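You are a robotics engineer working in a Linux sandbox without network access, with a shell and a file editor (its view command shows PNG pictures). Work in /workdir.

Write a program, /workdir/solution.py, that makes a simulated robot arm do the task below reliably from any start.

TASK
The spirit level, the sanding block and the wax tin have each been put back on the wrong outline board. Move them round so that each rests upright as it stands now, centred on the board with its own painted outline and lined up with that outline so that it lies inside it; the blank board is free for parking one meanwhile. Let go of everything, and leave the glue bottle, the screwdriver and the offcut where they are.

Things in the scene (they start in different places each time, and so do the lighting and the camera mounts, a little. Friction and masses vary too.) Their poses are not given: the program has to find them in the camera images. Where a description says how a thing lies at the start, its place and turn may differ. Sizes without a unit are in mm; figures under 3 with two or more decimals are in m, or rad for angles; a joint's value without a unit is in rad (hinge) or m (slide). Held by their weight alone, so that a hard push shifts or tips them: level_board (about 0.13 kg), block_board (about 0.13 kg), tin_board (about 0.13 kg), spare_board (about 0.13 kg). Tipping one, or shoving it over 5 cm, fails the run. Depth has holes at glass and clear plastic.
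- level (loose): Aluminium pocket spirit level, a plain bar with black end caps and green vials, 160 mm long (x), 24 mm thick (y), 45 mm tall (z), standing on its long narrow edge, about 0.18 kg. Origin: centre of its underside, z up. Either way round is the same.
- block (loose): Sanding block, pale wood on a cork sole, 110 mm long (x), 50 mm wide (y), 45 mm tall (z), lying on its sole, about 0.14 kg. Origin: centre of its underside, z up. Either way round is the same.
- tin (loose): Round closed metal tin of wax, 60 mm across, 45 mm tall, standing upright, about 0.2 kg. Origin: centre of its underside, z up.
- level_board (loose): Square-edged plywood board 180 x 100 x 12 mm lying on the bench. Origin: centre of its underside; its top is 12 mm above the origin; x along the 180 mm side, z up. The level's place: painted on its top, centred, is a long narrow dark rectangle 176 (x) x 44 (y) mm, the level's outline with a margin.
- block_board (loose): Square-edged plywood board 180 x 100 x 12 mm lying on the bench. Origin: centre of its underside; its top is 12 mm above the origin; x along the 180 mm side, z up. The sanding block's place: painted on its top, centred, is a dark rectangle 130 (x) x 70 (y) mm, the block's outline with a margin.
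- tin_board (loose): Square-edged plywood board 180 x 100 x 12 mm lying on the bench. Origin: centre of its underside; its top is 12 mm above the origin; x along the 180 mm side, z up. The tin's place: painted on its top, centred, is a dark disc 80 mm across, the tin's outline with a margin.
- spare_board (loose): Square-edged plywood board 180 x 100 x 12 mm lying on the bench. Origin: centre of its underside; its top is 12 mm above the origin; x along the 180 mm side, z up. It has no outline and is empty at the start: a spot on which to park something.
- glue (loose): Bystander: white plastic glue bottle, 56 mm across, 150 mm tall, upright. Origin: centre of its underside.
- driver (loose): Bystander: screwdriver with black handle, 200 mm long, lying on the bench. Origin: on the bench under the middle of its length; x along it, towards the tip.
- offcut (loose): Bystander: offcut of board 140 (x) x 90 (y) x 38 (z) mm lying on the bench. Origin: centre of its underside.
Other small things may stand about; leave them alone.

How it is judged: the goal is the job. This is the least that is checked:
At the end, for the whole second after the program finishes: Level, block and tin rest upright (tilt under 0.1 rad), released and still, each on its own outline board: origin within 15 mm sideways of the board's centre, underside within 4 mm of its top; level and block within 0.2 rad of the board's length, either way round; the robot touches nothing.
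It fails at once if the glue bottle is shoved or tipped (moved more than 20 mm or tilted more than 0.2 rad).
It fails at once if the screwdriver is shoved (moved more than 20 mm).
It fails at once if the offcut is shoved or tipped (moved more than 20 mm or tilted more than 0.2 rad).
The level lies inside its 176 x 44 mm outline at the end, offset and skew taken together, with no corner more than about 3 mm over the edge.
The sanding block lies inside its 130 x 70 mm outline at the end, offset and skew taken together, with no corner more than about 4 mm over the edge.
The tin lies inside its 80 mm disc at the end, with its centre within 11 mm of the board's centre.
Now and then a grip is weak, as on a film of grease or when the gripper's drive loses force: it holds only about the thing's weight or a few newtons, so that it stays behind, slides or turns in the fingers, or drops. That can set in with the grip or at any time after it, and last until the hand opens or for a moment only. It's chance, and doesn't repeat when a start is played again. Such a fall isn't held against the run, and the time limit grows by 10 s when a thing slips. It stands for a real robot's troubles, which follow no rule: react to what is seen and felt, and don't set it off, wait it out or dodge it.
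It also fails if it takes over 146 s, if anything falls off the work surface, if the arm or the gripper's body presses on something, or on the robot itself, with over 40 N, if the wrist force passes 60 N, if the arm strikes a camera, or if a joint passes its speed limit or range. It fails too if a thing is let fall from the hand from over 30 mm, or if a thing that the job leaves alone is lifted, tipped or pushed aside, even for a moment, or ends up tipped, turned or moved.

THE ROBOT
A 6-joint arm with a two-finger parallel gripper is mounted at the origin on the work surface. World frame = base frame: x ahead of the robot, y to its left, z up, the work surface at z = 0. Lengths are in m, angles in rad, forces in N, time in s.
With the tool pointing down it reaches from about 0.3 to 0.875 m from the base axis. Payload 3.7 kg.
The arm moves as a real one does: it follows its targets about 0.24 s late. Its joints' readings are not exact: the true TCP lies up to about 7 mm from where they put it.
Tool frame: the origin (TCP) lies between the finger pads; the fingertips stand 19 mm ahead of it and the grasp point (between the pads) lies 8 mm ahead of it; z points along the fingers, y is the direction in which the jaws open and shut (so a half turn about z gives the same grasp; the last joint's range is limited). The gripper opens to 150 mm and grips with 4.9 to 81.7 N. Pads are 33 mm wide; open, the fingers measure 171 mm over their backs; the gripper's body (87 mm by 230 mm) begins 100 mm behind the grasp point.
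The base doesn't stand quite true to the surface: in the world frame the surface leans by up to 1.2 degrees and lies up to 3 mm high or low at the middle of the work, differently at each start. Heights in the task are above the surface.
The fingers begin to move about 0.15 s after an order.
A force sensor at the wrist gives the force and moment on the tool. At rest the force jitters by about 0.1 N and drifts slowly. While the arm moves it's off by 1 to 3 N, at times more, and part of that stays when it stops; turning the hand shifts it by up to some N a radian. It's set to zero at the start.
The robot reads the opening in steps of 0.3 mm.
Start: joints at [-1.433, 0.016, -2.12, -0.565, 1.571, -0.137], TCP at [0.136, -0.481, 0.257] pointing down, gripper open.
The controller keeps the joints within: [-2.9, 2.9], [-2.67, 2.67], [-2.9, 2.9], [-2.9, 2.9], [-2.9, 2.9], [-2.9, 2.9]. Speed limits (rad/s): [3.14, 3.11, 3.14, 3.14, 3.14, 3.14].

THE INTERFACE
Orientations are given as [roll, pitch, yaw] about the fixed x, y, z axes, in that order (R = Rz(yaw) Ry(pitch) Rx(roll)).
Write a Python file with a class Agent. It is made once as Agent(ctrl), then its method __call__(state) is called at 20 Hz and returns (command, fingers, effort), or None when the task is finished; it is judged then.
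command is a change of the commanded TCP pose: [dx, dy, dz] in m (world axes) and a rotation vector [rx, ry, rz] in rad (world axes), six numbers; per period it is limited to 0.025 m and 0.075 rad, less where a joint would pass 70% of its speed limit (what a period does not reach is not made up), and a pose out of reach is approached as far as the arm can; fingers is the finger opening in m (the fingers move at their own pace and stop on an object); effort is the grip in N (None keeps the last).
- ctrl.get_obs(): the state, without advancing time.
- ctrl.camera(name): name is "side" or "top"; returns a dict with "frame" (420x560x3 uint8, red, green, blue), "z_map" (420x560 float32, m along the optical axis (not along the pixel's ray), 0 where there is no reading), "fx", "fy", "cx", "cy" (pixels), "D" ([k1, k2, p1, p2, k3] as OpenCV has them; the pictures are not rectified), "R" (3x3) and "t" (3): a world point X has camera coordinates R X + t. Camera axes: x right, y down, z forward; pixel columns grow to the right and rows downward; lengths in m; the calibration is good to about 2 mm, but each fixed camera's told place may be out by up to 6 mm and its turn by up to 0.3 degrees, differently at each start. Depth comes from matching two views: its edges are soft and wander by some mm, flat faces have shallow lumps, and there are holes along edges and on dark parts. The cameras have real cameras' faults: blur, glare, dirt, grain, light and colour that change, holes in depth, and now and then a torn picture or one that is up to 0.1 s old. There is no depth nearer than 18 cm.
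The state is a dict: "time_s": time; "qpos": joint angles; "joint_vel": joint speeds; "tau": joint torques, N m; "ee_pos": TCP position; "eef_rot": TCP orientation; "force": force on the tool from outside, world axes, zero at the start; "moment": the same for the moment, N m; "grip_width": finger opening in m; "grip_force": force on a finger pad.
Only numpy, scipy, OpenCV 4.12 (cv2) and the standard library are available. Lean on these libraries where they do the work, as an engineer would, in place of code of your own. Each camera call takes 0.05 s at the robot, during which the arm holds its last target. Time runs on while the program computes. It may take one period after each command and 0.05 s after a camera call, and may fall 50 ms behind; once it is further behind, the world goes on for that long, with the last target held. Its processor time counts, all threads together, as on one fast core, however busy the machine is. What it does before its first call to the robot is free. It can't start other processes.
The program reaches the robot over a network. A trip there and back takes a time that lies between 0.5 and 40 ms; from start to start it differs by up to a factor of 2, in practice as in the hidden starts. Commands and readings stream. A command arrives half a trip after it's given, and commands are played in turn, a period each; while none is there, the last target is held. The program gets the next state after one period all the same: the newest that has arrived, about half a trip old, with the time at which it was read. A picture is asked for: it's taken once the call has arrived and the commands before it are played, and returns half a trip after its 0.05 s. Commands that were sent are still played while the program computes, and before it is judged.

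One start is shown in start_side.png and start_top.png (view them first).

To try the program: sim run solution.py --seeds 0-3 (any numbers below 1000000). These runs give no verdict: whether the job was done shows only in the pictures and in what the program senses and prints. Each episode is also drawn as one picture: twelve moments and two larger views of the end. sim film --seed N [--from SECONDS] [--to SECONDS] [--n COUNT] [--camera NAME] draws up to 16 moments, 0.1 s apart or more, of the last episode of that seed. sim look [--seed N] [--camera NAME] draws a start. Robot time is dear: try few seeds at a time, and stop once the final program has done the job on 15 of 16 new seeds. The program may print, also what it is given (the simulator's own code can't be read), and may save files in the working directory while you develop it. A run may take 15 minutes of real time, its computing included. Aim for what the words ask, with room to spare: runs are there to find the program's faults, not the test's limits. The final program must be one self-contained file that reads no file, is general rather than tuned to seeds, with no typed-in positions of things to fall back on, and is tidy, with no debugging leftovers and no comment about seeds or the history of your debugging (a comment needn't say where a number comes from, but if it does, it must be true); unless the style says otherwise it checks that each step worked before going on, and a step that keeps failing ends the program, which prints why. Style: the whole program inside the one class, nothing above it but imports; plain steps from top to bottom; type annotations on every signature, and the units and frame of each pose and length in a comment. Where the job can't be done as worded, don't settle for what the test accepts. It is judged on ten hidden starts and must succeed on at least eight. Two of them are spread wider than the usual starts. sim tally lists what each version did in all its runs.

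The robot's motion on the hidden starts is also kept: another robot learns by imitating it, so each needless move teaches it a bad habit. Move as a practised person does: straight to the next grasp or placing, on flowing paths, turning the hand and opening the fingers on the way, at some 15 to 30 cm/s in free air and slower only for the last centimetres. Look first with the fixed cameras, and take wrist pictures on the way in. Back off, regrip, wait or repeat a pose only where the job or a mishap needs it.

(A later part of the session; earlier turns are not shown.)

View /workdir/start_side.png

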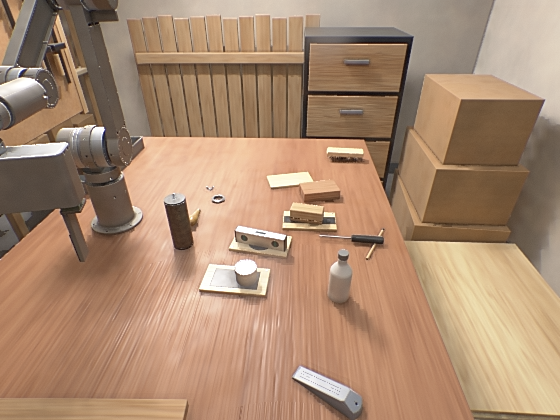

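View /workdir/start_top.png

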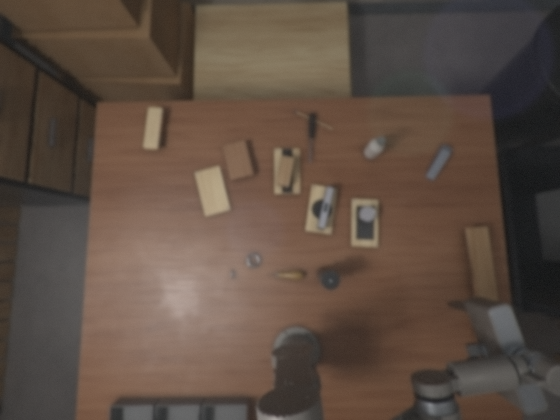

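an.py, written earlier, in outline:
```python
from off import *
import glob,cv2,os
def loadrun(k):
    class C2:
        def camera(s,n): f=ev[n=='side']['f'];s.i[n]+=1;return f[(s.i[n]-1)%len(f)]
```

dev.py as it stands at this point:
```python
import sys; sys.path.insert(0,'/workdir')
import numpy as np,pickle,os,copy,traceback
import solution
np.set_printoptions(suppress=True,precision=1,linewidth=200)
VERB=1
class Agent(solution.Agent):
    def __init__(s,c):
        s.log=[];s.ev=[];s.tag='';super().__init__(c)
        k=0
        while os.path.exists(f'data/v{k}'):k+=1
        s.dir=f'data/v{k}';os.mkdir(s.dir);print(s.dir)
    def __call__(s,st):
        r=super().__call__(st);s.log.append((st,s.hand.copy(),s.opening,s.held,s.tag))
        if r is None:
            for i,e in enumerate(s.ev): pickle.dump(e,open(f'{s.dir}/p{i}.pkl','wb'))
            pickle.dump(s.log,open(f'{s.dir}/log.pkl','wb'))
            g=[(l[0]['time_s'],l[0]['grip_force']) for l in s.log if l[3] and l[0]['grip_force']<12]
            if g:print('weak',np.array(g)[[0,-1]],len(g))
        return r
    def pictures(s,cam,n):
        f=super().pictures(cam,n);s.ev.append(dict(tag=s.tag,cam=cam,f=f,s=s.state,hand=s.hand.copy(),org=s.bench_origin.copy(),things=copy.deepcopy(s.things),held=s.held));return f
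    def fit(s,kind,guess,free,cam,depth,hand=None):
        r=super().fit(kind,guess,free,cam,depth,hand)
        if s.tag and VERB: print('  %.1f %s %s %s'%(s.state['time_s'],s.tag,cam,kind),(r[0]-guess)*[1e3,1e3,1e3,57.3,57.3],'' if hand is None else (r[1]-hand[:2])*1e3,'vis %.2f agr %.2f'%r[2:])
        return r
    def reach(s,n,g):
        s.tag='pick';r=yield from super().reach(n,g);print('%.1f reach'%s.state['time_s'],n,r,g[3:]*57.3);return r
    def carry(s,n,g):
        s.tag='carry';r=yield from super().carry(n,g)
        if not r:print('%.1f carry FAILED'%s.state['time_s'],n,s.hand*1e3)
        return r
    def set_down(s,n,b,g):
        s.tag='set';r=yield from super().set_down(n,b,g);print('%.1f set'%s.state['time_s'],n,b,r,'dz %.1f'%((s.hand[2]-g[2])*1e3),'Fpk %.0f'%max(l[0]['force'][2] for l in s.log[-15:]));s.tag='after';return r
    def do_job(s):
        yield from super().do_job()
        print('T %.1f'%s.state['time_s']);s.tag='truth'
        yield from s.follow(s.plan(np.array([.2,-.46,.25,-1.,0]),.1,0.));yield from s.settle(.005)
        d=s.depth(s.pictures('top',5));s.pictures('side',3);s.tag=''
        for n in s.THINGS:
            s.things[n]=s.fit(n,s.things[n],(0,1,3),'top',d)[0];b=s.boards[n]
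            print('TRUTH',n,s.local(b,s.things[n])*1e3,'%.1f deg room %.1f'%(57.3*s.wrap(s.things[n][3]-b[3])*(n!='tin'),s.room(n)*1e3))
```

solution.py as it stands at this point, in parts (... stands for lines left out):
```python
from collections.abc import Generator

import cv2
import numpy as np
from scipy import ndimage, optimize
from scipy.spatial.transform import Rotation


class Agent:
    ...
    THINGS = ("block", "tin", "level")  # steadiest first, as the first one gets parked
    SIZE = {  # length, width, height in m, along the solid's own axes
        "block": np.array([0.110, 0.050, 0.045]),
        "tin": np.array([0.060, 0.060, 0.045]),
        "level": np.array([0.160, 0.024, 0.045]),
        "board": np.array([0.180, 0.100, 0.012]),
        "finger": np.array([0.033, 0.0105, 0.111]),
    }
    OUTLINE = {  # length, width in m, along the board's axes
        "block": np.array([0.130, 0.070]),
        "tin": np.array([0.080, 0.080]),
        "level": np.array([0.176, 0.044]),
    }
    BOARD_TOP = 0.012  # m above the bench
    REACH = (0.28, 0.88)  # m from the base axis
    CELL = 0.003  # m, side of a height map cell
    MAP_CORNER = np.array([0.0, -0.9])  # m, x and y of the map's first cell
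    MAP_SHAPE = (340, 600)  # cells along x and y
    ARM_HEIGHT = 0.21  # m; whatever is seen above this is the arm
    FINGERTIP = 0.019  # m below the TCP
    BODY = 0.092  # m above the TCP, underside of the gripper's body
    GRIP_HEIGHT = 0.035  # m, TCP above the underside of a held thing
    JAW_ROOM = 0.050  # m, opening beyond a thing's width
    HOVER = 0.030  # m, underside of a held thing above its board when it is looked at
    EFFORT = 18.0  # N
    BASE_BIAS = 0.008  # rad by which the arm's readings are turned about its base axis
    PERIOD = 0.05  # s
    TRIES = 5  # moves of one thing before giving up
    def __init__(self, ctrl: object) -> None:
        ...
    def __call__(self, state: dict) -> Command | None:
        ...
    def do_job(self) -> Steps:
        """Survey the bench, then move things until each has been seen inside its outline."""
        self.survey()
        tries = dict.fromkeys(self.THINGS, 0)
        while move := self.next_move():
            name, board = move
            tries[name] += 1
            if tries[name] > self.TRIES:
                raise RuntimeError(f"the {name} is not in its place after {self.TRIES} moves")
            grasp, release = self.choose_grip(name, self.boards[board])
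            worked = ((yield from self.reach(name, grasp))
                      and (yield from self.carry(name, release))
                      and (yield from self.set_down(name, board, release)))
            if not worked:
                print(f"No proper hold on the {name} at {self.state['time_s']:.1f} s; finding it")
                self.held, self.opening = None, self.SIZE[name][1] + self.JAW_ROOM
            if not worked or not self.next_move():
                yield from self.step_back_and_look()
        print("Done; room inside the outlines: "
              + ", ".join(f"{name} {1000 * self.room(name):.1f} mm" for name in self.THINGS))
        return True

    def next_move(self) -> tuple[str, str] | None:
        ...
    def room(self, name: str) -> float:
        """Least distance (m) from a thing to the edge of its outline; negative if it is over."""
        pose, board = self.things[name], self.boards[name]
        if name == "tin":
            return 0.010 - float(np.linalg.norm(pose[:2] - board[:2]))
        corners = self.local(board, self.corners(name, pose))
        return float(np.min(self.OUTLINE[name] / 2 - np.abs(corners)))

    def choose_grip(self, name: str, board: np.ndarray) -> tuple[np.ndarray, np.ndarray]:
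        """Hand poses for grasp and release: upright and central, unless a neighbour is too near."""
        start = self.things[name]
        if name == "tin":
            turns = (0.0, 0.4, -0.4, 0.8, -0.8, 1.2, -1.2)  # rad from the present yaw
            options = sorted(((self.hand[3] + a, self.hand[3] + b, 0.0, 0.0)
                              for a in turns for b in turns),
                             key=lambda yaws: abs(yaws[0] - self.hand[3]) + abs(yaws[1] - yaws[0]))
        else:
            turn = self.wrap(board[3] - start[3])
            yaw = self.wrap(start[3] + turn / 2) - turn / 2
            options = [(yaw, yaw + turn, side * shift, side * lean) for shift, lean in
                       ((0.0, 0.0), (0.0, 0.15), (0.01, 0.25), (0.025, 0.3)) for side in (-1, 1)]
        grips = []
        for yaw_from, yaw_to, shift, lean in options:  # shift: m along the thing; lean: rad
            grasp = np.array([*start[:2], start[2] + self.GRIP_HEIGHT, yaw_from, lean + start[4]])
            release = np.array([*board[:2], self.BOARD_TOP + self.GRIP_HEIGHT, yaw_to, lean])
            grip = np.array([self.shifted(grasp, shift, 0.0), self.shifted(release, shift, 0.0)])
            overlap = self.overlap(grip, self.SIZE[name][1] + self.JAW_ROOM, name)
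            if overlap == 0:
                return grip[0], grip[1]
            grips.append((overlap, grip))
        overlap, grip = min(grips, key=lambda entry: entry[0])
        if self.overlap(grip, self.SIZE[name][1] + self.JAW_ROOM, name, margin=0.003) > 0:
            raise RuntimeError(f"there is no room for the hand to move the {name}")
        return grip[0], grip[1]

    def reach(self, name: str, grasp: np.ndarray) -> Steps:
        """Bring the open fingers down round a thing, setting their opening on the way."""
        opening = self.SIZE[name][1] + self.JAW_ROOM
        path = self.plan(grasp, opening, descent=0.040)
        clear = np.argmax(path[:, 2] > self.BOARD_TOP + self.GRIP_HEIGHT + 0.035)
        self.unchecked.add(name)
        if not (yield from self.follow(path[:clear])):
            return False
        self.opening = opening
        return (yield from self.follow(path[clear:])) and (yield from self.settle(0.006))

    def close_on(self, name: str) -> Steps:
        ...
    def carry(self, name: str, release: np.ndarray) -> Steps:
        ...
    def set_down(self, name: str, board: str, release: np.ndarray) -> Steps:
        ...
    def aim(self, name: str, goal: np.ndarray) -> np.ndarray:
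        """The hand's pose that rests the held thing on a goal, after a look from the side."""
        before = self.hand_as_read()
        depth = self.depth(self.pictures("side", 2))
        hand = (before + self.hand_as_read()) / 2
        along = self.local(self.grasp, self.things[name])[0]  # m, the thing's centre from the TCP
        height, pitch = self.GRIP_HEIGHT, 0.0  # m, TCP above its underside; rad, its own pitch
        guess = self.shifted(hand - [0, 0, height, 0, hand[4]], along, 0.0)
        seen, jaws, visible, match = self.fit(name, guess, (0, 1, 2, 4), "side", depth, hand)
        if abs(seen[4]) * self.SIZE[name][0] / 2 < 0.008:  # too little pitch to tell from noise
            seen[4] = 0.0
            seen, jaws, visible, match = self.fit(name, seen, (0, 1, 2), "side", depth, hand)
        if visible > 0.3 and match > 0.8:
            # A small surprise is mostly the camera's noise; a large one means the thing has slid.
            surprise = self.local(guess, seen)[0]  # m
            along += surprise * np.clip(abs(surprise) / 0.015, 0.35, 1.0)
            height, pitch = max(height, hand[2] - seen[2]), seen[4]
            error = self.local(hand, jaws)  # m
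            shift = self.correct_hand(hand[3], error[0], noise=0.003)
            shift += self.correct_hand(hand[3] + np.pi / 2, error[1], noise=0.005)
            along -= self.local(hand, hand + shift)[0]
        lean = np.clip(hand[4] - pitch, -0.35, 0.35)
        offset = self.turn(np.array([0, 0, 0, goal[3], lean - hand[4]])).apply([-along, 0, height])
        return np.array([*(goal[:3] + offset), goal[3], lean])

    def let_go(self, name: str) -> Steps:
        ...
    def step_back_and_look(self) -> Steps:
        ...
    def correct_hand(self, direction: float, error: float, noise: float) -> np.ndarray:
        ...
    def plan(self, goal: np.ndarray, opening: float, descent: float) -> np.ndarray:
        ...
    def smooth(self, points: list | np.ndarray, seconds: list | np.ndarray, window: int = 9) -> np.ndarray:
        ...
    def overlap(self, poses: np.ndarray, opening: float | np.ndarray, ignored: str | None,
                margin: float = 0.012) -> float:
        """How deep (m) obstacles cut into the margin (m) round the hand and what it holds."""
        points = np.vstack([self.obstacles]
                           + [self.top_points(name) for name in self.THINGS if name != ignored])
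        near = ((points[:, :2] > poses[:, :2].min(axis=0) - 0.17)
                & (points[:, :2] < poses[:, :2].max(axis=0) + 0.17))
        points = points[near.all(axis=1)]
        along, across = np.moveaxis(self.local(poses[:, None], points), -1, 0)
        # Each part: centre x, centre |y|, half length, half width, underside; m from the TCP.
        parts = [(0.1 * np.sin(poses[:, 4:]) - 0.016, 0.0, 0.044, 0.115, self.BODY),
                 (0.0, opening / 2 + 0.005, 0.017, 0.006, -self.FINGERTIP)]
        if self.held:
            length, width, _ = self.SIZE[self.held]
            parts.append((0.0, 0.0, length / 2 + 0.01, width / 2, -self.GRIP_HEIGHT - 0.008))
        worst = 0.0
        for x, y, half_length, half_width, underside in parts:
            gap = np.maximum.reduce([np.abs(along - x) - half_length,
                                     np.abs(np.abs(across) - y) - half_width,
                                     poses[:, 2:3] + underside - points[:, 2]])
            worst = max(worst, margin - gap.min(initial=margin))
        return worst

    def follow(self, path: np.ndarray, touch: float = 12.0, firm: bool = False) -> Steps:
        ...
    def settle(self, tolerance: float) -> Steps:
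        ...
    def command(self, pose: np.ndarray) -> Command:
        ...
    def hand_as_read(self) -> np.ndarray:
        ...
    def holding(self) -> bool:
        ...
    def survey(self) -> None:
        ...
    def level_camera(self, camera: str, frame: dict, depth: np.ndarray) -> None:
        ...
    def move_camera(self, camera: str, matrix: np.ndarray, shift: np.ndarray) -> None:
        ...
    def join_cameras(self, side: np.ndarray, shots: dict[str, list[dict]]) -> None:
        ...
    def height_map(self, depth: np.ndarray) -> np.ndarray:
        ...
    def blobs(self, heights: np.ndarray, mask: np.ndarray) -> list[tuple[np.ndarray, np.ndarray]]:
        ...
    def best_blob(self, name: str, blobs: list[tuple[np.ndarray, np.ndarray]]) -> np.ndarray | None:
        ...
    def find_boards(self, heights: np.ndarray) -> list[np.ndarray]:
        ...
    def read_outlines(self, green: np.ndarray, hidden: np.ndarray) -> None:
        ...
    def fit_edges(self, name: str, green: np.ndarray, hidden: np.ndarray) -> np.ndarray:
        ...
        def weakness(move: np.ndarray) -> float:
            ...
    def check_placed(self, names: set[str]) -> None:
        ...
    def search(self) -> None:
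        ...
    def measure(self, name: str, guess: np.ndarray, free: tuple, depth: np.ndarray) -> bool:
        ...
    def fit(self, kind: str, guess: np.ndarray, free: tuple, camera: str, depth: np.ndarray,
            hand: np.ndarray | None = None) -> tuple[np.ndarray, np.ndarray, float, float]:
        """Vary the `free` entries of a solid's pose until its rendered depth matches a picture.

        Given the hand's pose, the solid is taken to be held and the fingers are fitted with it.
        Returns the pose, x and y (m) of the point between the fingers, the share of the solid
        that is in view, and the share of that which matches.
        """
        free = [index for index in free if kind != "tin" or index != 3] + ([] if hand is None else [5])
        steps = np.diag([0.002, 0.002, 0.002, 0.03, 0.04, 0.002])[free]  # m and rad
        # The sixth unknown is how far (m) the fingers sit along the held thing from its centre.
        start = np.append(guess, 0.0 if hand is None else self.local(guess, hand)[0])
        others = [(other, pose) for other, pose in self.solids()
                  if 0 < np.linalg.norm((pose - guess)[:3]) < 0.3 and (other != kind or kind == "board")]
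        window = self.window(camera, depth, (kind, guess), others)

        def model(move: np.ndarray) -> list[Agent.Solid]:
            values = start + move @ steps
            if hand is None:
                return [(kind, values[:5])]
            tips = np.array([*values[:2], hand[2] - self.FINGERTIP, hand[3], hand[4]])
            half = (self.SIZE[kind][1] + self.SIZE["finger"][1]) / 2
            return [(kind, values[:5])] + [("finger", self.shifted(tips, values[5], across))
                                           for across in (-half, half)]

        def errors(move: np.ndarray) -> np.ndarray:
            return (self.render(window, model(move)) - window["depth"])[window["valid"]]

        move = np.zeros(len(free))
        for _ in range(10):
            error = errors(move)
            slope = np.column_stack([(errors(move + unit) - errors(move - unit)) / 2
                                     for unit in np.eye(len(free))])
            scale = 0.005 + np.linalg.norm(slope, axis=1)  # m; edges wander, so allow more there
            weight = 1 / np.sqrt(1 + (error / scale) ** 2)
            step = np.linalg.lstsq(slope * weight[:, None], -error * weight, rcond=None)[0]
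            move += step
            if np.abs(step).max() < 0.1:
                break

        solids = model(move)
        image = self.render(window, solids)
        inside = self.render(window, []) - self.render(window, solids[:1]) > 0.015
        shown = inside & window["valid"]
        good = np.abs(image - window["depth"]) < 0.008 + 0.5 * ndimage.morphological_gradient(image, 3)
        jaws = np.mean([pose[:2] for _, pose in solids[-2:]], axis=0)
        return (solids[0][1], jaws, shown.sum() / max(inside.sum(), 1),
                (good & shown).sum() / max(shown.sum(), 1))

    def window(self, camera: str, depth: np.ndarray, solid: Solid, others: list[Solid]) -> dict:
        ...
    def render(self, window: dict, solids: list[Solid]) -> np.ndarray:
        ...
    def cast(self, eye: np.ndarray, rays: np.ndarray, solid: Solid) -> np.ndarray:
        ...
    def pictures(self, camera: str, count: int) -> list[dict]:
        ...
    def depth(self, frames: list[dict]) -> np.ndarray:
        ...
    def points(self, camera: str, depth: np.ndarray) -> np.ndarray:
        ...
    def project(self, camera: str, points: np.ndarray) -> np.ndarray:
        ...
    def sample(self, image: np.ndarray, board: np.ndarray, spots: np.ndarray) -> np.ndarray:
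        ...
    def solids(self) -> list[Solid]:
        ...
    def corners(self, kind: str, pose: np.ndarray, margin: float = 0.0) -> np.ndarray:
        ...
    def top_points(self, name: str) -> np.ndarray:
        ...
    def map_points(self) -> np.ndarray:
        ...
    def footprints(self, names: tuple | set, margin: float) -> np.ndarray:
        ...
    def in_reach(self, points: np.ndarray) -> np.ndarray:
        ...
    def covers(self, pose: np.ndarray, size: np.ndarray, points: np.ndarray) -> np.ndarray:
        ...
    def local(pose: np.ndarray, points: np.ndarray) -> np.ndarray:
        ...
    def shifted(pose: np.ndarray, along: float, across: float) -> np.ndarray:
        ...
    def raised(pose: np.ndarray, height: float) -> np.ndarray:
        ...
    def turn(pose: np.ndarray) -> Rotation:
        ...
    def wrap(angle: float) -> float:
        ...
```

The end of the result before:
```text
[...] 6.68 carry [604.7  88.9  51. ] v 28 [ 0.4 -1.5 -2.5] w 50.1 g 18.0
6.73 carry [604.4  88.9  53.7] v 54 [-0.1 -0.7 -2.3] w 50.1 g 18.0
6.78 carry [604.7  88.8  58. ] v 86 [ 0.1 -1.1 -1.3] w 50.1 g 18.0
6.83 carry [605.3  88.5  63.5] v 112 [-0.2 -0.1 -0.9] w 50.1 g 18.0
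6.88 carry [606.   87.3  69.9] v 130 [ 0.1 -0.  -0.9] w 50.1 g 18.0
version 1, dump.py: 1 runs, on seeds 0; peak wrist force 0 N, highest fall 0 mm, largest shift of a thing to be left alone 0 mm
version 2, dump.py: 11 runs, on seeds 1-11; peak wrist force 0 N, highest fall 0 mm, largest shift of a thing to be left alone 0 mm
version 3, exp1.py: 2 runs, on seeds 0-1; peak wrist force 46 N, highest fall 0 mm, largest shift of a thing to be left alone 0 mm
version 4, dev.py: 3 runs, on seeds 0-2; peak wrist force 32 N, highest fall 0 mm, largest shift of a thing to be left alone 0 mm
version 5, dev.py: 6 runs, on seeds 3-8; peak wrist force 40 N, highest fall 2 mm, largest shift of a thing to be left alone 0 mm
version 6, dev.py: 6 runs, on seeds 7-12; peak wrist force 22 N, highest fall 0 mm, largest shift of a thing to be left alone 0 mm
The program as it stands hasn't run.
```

```bash
cd /workdir; cat > an5.py <<'E'
from an import *
from scipy.spatial.transform import Rotation as Ro
P=[]
for k in(9,10,11,12,13):
    a,ev,log=loadrun(k)
    for e in ev:
        s=e['s'];a.state=s;a.bench_origin=e['org'] if e['tag'] else a.bench_origin;h=a.hand_as_read();h[3]=s['eef_rot'][2]
        if abs(e['hand'][4])>.01:continue
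        X=a.points(e['cam'],a.depth(e['f'])).reshape(-1,3);X=X[np.isfinite(X[:,0])]
        l=np.c_[a.local(h,X),X[:,2]-h[2]];m=(abs(l[:,0])<.1)&(abs(l[:,1])<.15)&(l[:,2]>.03)&(l[:,2]<.24);P.append(l[m])
P=np.vstack(P);T=[]
for (i,j),m in(((0,2),P[:,0]<9),((1,2),P[:,0]<9),((0,1),(P[:,2]>.08)&(P[:,2]<.19)),((1,2),P[:,0]<-.04)):
    Q=P[m];H=np.histogram2d(Q[:,j]-(.11 if j==2 else 0),Q[:,i],150,[[-.15,.15]]*2)[0][::-1]
    im=cv2.resize(cv2.applyColorMap(np.uint8(np.clip(np.log1p(H)*50,0,255)),cv2.COLORMAP_HOT),(450,450),interpolation=cv2.INTER_NEAREST)
    for g in range(0,450,75):im[g]=im[:,g]=(0,120,0)
    T.append(im)
cv2.imwrite('a.png',np.hstack(T))
E
python3 an5.py
```

View /workdir/a.png

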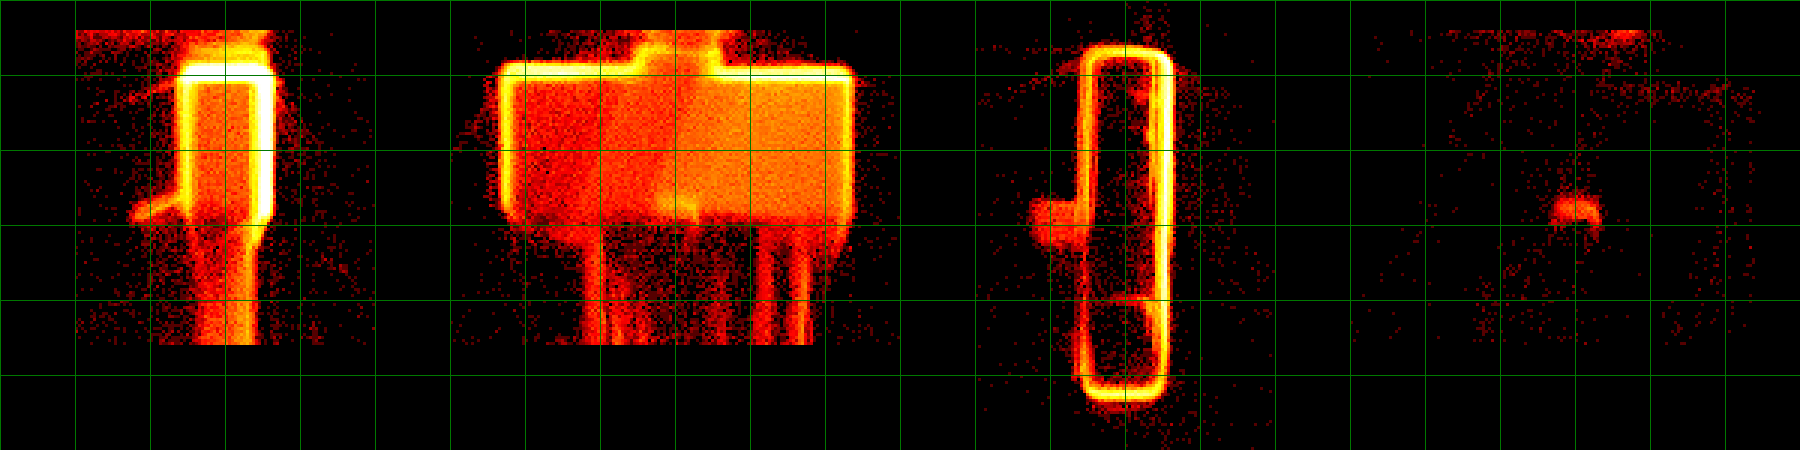

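```bash
cd /workdir; python3 - <<'E'
s=open('solution.py').read()
def sub(a,b,new):
    global s
    i=s.index(a);j=s.index(b,i);s=s[:i]+new+s[j:]
def rep(a,b):
    global s
    assert s.count(a)==1,(a,s.count(a));s=s.replace(a,b)
rep("self.choose_grip(name, self.boards[board])","self.choose_grip(name, board)")
sub("    def choose_grip(","    def reach(",'''    def choose_grip(self, name: str, board: str) -> tuple[np.ndarray, np.ndarray]:
        """Hand poses for grasp and release: upright and central, unless a neighbour is too near."""
        start, end = self.things[name], self.boards[board]
        # An option: yaw at the grasp and at the release (rad), shift along the thing (m), lean (rad).
        if name == "tin":
            turns = sorted(product((0.0, 0.4, -0.4, 0.8, -0.8, 1.2, -1.2), repeat=2),
                           key=lambda pair: abs(pair[0]) + abs(pair[1] - pair[0]))
            yaw = np.clip(self.hand[3], -0.5, 0.5)
            options = [(yaw + first, yaw + second, 0.0, 0.0) for first, second in turns]
        else:
            turn = self.wrap(end[3] - start[3])
            yaw = self.wrap(start[3] + turn / 2) - turn / 2
            skews = (0.0, -0.3, 0.3, -0.6, 0.6) if board == "spare" else (0.0,)
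            options = [(yaw, yaw + turn + skew, side * shift, side * lean)
                       for shift, lean in ((0, 0), (0.01, 0.1), (0.015, 0.2), (0.025, 0.3), (0.035, 0.3))
                       for side in (1, -1) for skew in skews]
        grips = []
        for yaw_from, yaw_to, shift, lean in options:
            grasp = np.array([*start[:2], start[2] + self.GRIP_HEIGHT, yaw_from, lean + start[4]])
            release = np.array([*end[:2], self.BOARD_TOP + self.GRIP_HEIGHT, yaw_to, lean])
            grips.append(np.array([self.shifted(grasp, shift, 0.0), self.shifted(release, shift, 0.0)]))
        for margin, room in ((0.012, self.JAW_ROOM), (0.006, self.JAW_ROOM), (0.003, self.JAW_ROOM)):
            for grip in grips:
                if self.overlap(grip, self.SIZE[name][1] + room, name, margin) == 0:
                    return grip[0], grip[1]
        raise RuntimeError(f"there is no room for the hand to move the {name}")

'''.replace("for margin, room in ((0.012, self.JAW_ROOM), (0.006, self.JAW_ROOM), (0.003, self.JAW_ROOM)):","for margin in (0.012, 0.006, 0.002):  # m").replace("+ room,","+ self.JAW_ROOM,"))
rep("from collections.abc import Generator\n","from collections.abc import Generator\nfrom itertools import product\n")
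rep("""        parts = [(0.1 * np.sin(poses[:, 4:]) - 0.016, 0.0, 0.044, 0.115, self.BODY),
                 (0.0, opening / 2 + 0.005, 0.017, 0.006, -self.FINGERTIP)]
""","""        leaning = 0.1 * np.sin(poses[:, 4:])
        parts = [(leaning, 0.0, 0.030, 0.115, self.BODY),  # body
                 (leaning - 0.045, 0.0, 0.018, 0.020, self.BODY),  # bracket on its side
                 (0.0, opening / 2 + 0.005, 0.017, 0.006, -self.FINGERTIP)]  # fingers
""")
rep("""            error = self.local(hand, jaws)  # m
""","""            error = self.local(hand, jaws) + [self.FINGERTIP * np.sin(hand[4]), 0.0]  # m
""")
rep("x and y (m) of the point between the fingers","x and y (m) of the point between the fingertips")
open('solution.py','w').write(s)
s=open('dev.py').read()
rep("""        k=0
        while os.path.exists(f'data/v{k}'):k+=1
        s.dir=f'data/v{k}';os.mkdir(s.dir);print(s.dir)
""","""        for k in range(999):
            try: s.dir=f'data/v{k}';os.mkdir(s.dir);print(s.dir);break
            except FileExistsError: pass
""")
open('dev.py','w').write(s)
E
cat > inj.py <<'E'
import sys; sys.path.insert(0,'/workdir')
import numpy as np,dev
class Agent(dev.Agent):
    """test only: lets each thing go once in mid-carry"""
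    done=None;n=0
    def command(s,p):
        c,w,e=super().command(p)
        if s.done is None: s.done=set();s.rng=np.random.default_rng();s.fr={k:s.rng.uniform(.1,.9) for k in s.THINGS}
        if s.held and s.held not in s.done and s.tag=='carry':
            a=np.linalg.norm((p-s.grasp)[:2]);b=np.linalg.norm((p-s.rel)[:2])
            if a/(a+b)>s.fr[s.held]: s.done.add(s.held);s.n=2;s.w=s.SIZE[s.held][1]+.008;print('DROP',s.held,'%.2f'%s.fr[s.held],p[:3]*1e3)
        if s.n>0: s.n-=1;w=s.w
        return c,w,e
    def carry(s,n,g):
        s.rel=g;return (yield from super().carry(n,g))
E
sim run inj.py --seeds 13-16
```

```text
seed 13: ran (21.42 s, 0.73 s of it while the program computed)
  peaks (forces smoothed over 0.04 s; joint_speed as a share of its limit): {'wrist_N': 8.56, 'joint_speed': 0.25}
  printed:
    data/v15
    3.4 reach block True [5. 0.]
    Weak grip on the block at 4.1 s; gripping afresh
    DROP block 0.33 [ 558.2 -117.5  112. ]
    7.0 carry FAILED block [568.8 -20.  112.    8.4   0. ]
    No proper hold on the block at 7.0 s; finding it
      8.5 carry top block [-0.8  6.6  0.   3.4  0. ]  vis 1.00 agr 0.09
      8.5 carry top block [-0.6  1.4 -2.7 -0.7 -1. ]  vis 1.00 agr 1.00
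    10.6 reach level True [-3.9  0. ]
    DROP level 0.73 [ 546.  -232.2  122. ]
    13.6 carry FAILED level [ 535.2 -325.9  116.2  266.1    0. ]
    No proper hold on the level at 13.6 s; finding it
      15.0 carry top level [-7.2 -2.7  0.   1.   0. ]  vis 1.00 agr 0.14
      16.9 carry top level [-7.4 -2.4  0.   2.4  0. ]  vis 1.00 agr 0.13
      20.0 carry top level [-5.9 -2.4  0.   0.9  0. ]  vis 1.00 agr 0.13
    Stopped: the level cannot be found upright
    weak [[ 4.1  4.9]
     [13.5  0. ]] 15
seed 14: ran (32.07 s, 0.69 s of it while the program computed)
  peaks (forces smoothed over 0.04 s; joint_speed as a share of its limit): {'wrist_N': 6.49, 'joint_speed': 0.33}
  printed:
    data/v14
    5.0 reach block True [3.3 0. ]
    DROP block 0.48 [497.6   9.2  93.9]
    7.2 carry FAILED block [ 457.3  -80.2   94.9 -109.7    0. ]
    No proper hold on the block at 7.2 s; finding it
      8.6 carry top block [ 0.  -2.9  0.   4.5  0. ]  vis 1.00 agr 0.09
      8.6 carry top block [ 1.3 -1.  -0.4 -1.3 -7.1]  vis 1.00 agr 1.00
    10.8 reach level True [-9.3  0. ]
    DROP level 0.16 [426.3 254.3  89.8]
    12.3 carry FAILED level [519.2 246.2  93.6  76.6   0. ]
    No proper hold on the level at 12.3 s; finding it
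      13.8 carry top level [ -1.9 -17.8   0.   -0.8   0. ]  vis 0.57 agr 0.46
      15.6 carry top level [ 15.7 -17.5   0.   -2.8   0. ]  vis 0.98 agr 0.40
      15.6 carry top level [ 0.5 -2.3  4.1  3.5 -0.7]  vis 0.98 agr 0.97
    17.9 reach level True [ 1.  -0.7]
    18.4 carry FAILED level [420.5 227.1  31.1  18.  -12.8]
    No proper hold on the level at 18.4 s; finding it
      20.0 carry top level [-0.5 -1.3  0.   1.3  0. ]  vis 0.98 agr 0.98
    21.5 reach level True [ 2.3 -0.7]
    22.0 carry FAILED level [420.  225.8  31.1  40.6 -12.8]
    No proper hold on the level at 22.0 s; finding it
      23.6 carry top level [ 0.1 -0.6  0.   2.4  0. ]  vis 0.98 agr 0.98
    25.1 reach level True [ 4.7 -0.7]
    25.6 carry FAILED level [420.2 225.3  31.1  82.2 -12.8]
    No proper hold on the level at 25.6 s; finding it
      27.1 carry top level [-0.4  0.2  0.  -0.2  0. ]  vis 0.96 agr 0.99
    28.7 reach level True [ 4.5 -0.7]
    29.1 carry FAILED level [419.7 225.5  31.1  79.  -12.8]
    No proper hold on the level at 29.1 s; finding it
      30.7 carry top level [ 0.7  0.   0.  -0.1  0. ]  vis 0.96 agr 0.98
    Stopped: the level is not in its place after 5 moves
    weak [[ 7.   0. ]
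     [12.2  0. ]] 8
seed 15: ran (18.07 s, 0.71 s of it while the program computed)
  peaks (forces smoothed over 0.04 s; joint_speed as a share of its limit): {'wrist_N': 4.28, 'joint_speed': 0.4}
  printed:
    data/v17
    4.6 reach block True [-11.2   0. ]
    DROP block 0.24 [460.2  10.9 112. ]
    6.4 carry FAILED block [ 440.2  -85.   112.  -102.9    0. ]
    No proper hold on the block at 6.4 s; finding it
      7.7 carry top block [ 0.2 -0.2  0.  -0.2  0. ]  vis 1.00 agr 0.10
      7.7 carry top block [-0.4 -0.7 -0.1  0.5 -0.9]  vis 1.00 agr 1.00
    9.7 reach level True [23.6  0. ]
    DROP level 0.32 [521.3 -32.4 101.9]
    11.4 carry FAILED level [ 505.2   63.7  101.7 -107.7    0. ]
    No proper hold on the level at 11.4 s; finding it
      12.9 carry top level [-2.1  1.7  0.  -0.5  0. ]  vis 1.00 agr 0.16
      14.7 carry top level [-2.1  2.1  0.  -0.7  0. ]  vis 1.00 agr 0.15
      16.7 carry top level [-3.   1.4  0.  -1.3  0. ]  vis 1.00 agr 0.16
    Stopped: the level cannot be found upright
    weak [[ 6.2  0. ]
     [11.3  0. ]] 8
seed 16: ran (18.37 s, 0.68 s of it while the program computed)
  peaks (forces smoothed over 0.04 s; joint_speed as a share of its limit): {'wrist_N': 3.0, 'joint_speed': 0.24}
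  printed:
    data/v16
    4.2 reach block True [-2.3  0. ]
    DROP block 0.57 [633.8 109.7  93.9]
    6.1 carry FAILED block [654.7 193.1  94.4 127.2   0. ]
    No proper hold on the block at 6.1 s; finding it
      7.7 carry top block [-0.5  0.8  0.  -1.6  0. ]  vis 1.00 agr 0.09
      7.7 carry top block [-0.6 -3.   0.1  2.1 -4.3]  vis 1.00 agr 1.00
    9.6 reach level True [3.3 0. ]
    DROP level 0.53 [587.6 150.7 112. ]
    11.8 carry FAILED level [586.5  53.2 111.3 -77.4   0. ]
    No proper hold on the level at 11.8 s; finding it
      13.3 carry top level [-3.9 -7.9  0.   2.1  0. ]  vis 1.00 agr 0.14
      15.1 carry top level [-3.8 -6.8  0.   1.2  0. ]  vis 1.00 agr 0.13
      17.0 carry top level [-4.7 -6.8  0.   2.8  0. ]  vis 1.00 agr 0.13
    Stopped: the level cannot be found upright
    weak [[ 5.9  0. ]
     [11.7  0. ]] 8
seed 13 drawn, picture: /workdir/pics/film_33_13.png
seed 14 drawn, picture: /workdir/pics/film_33_14.png
seed 15 drawn, picture: /workdir/pics/film_33_15.png
seed 16 drawn, picture: /workdir/pics/film_33_16.png
4 run
```

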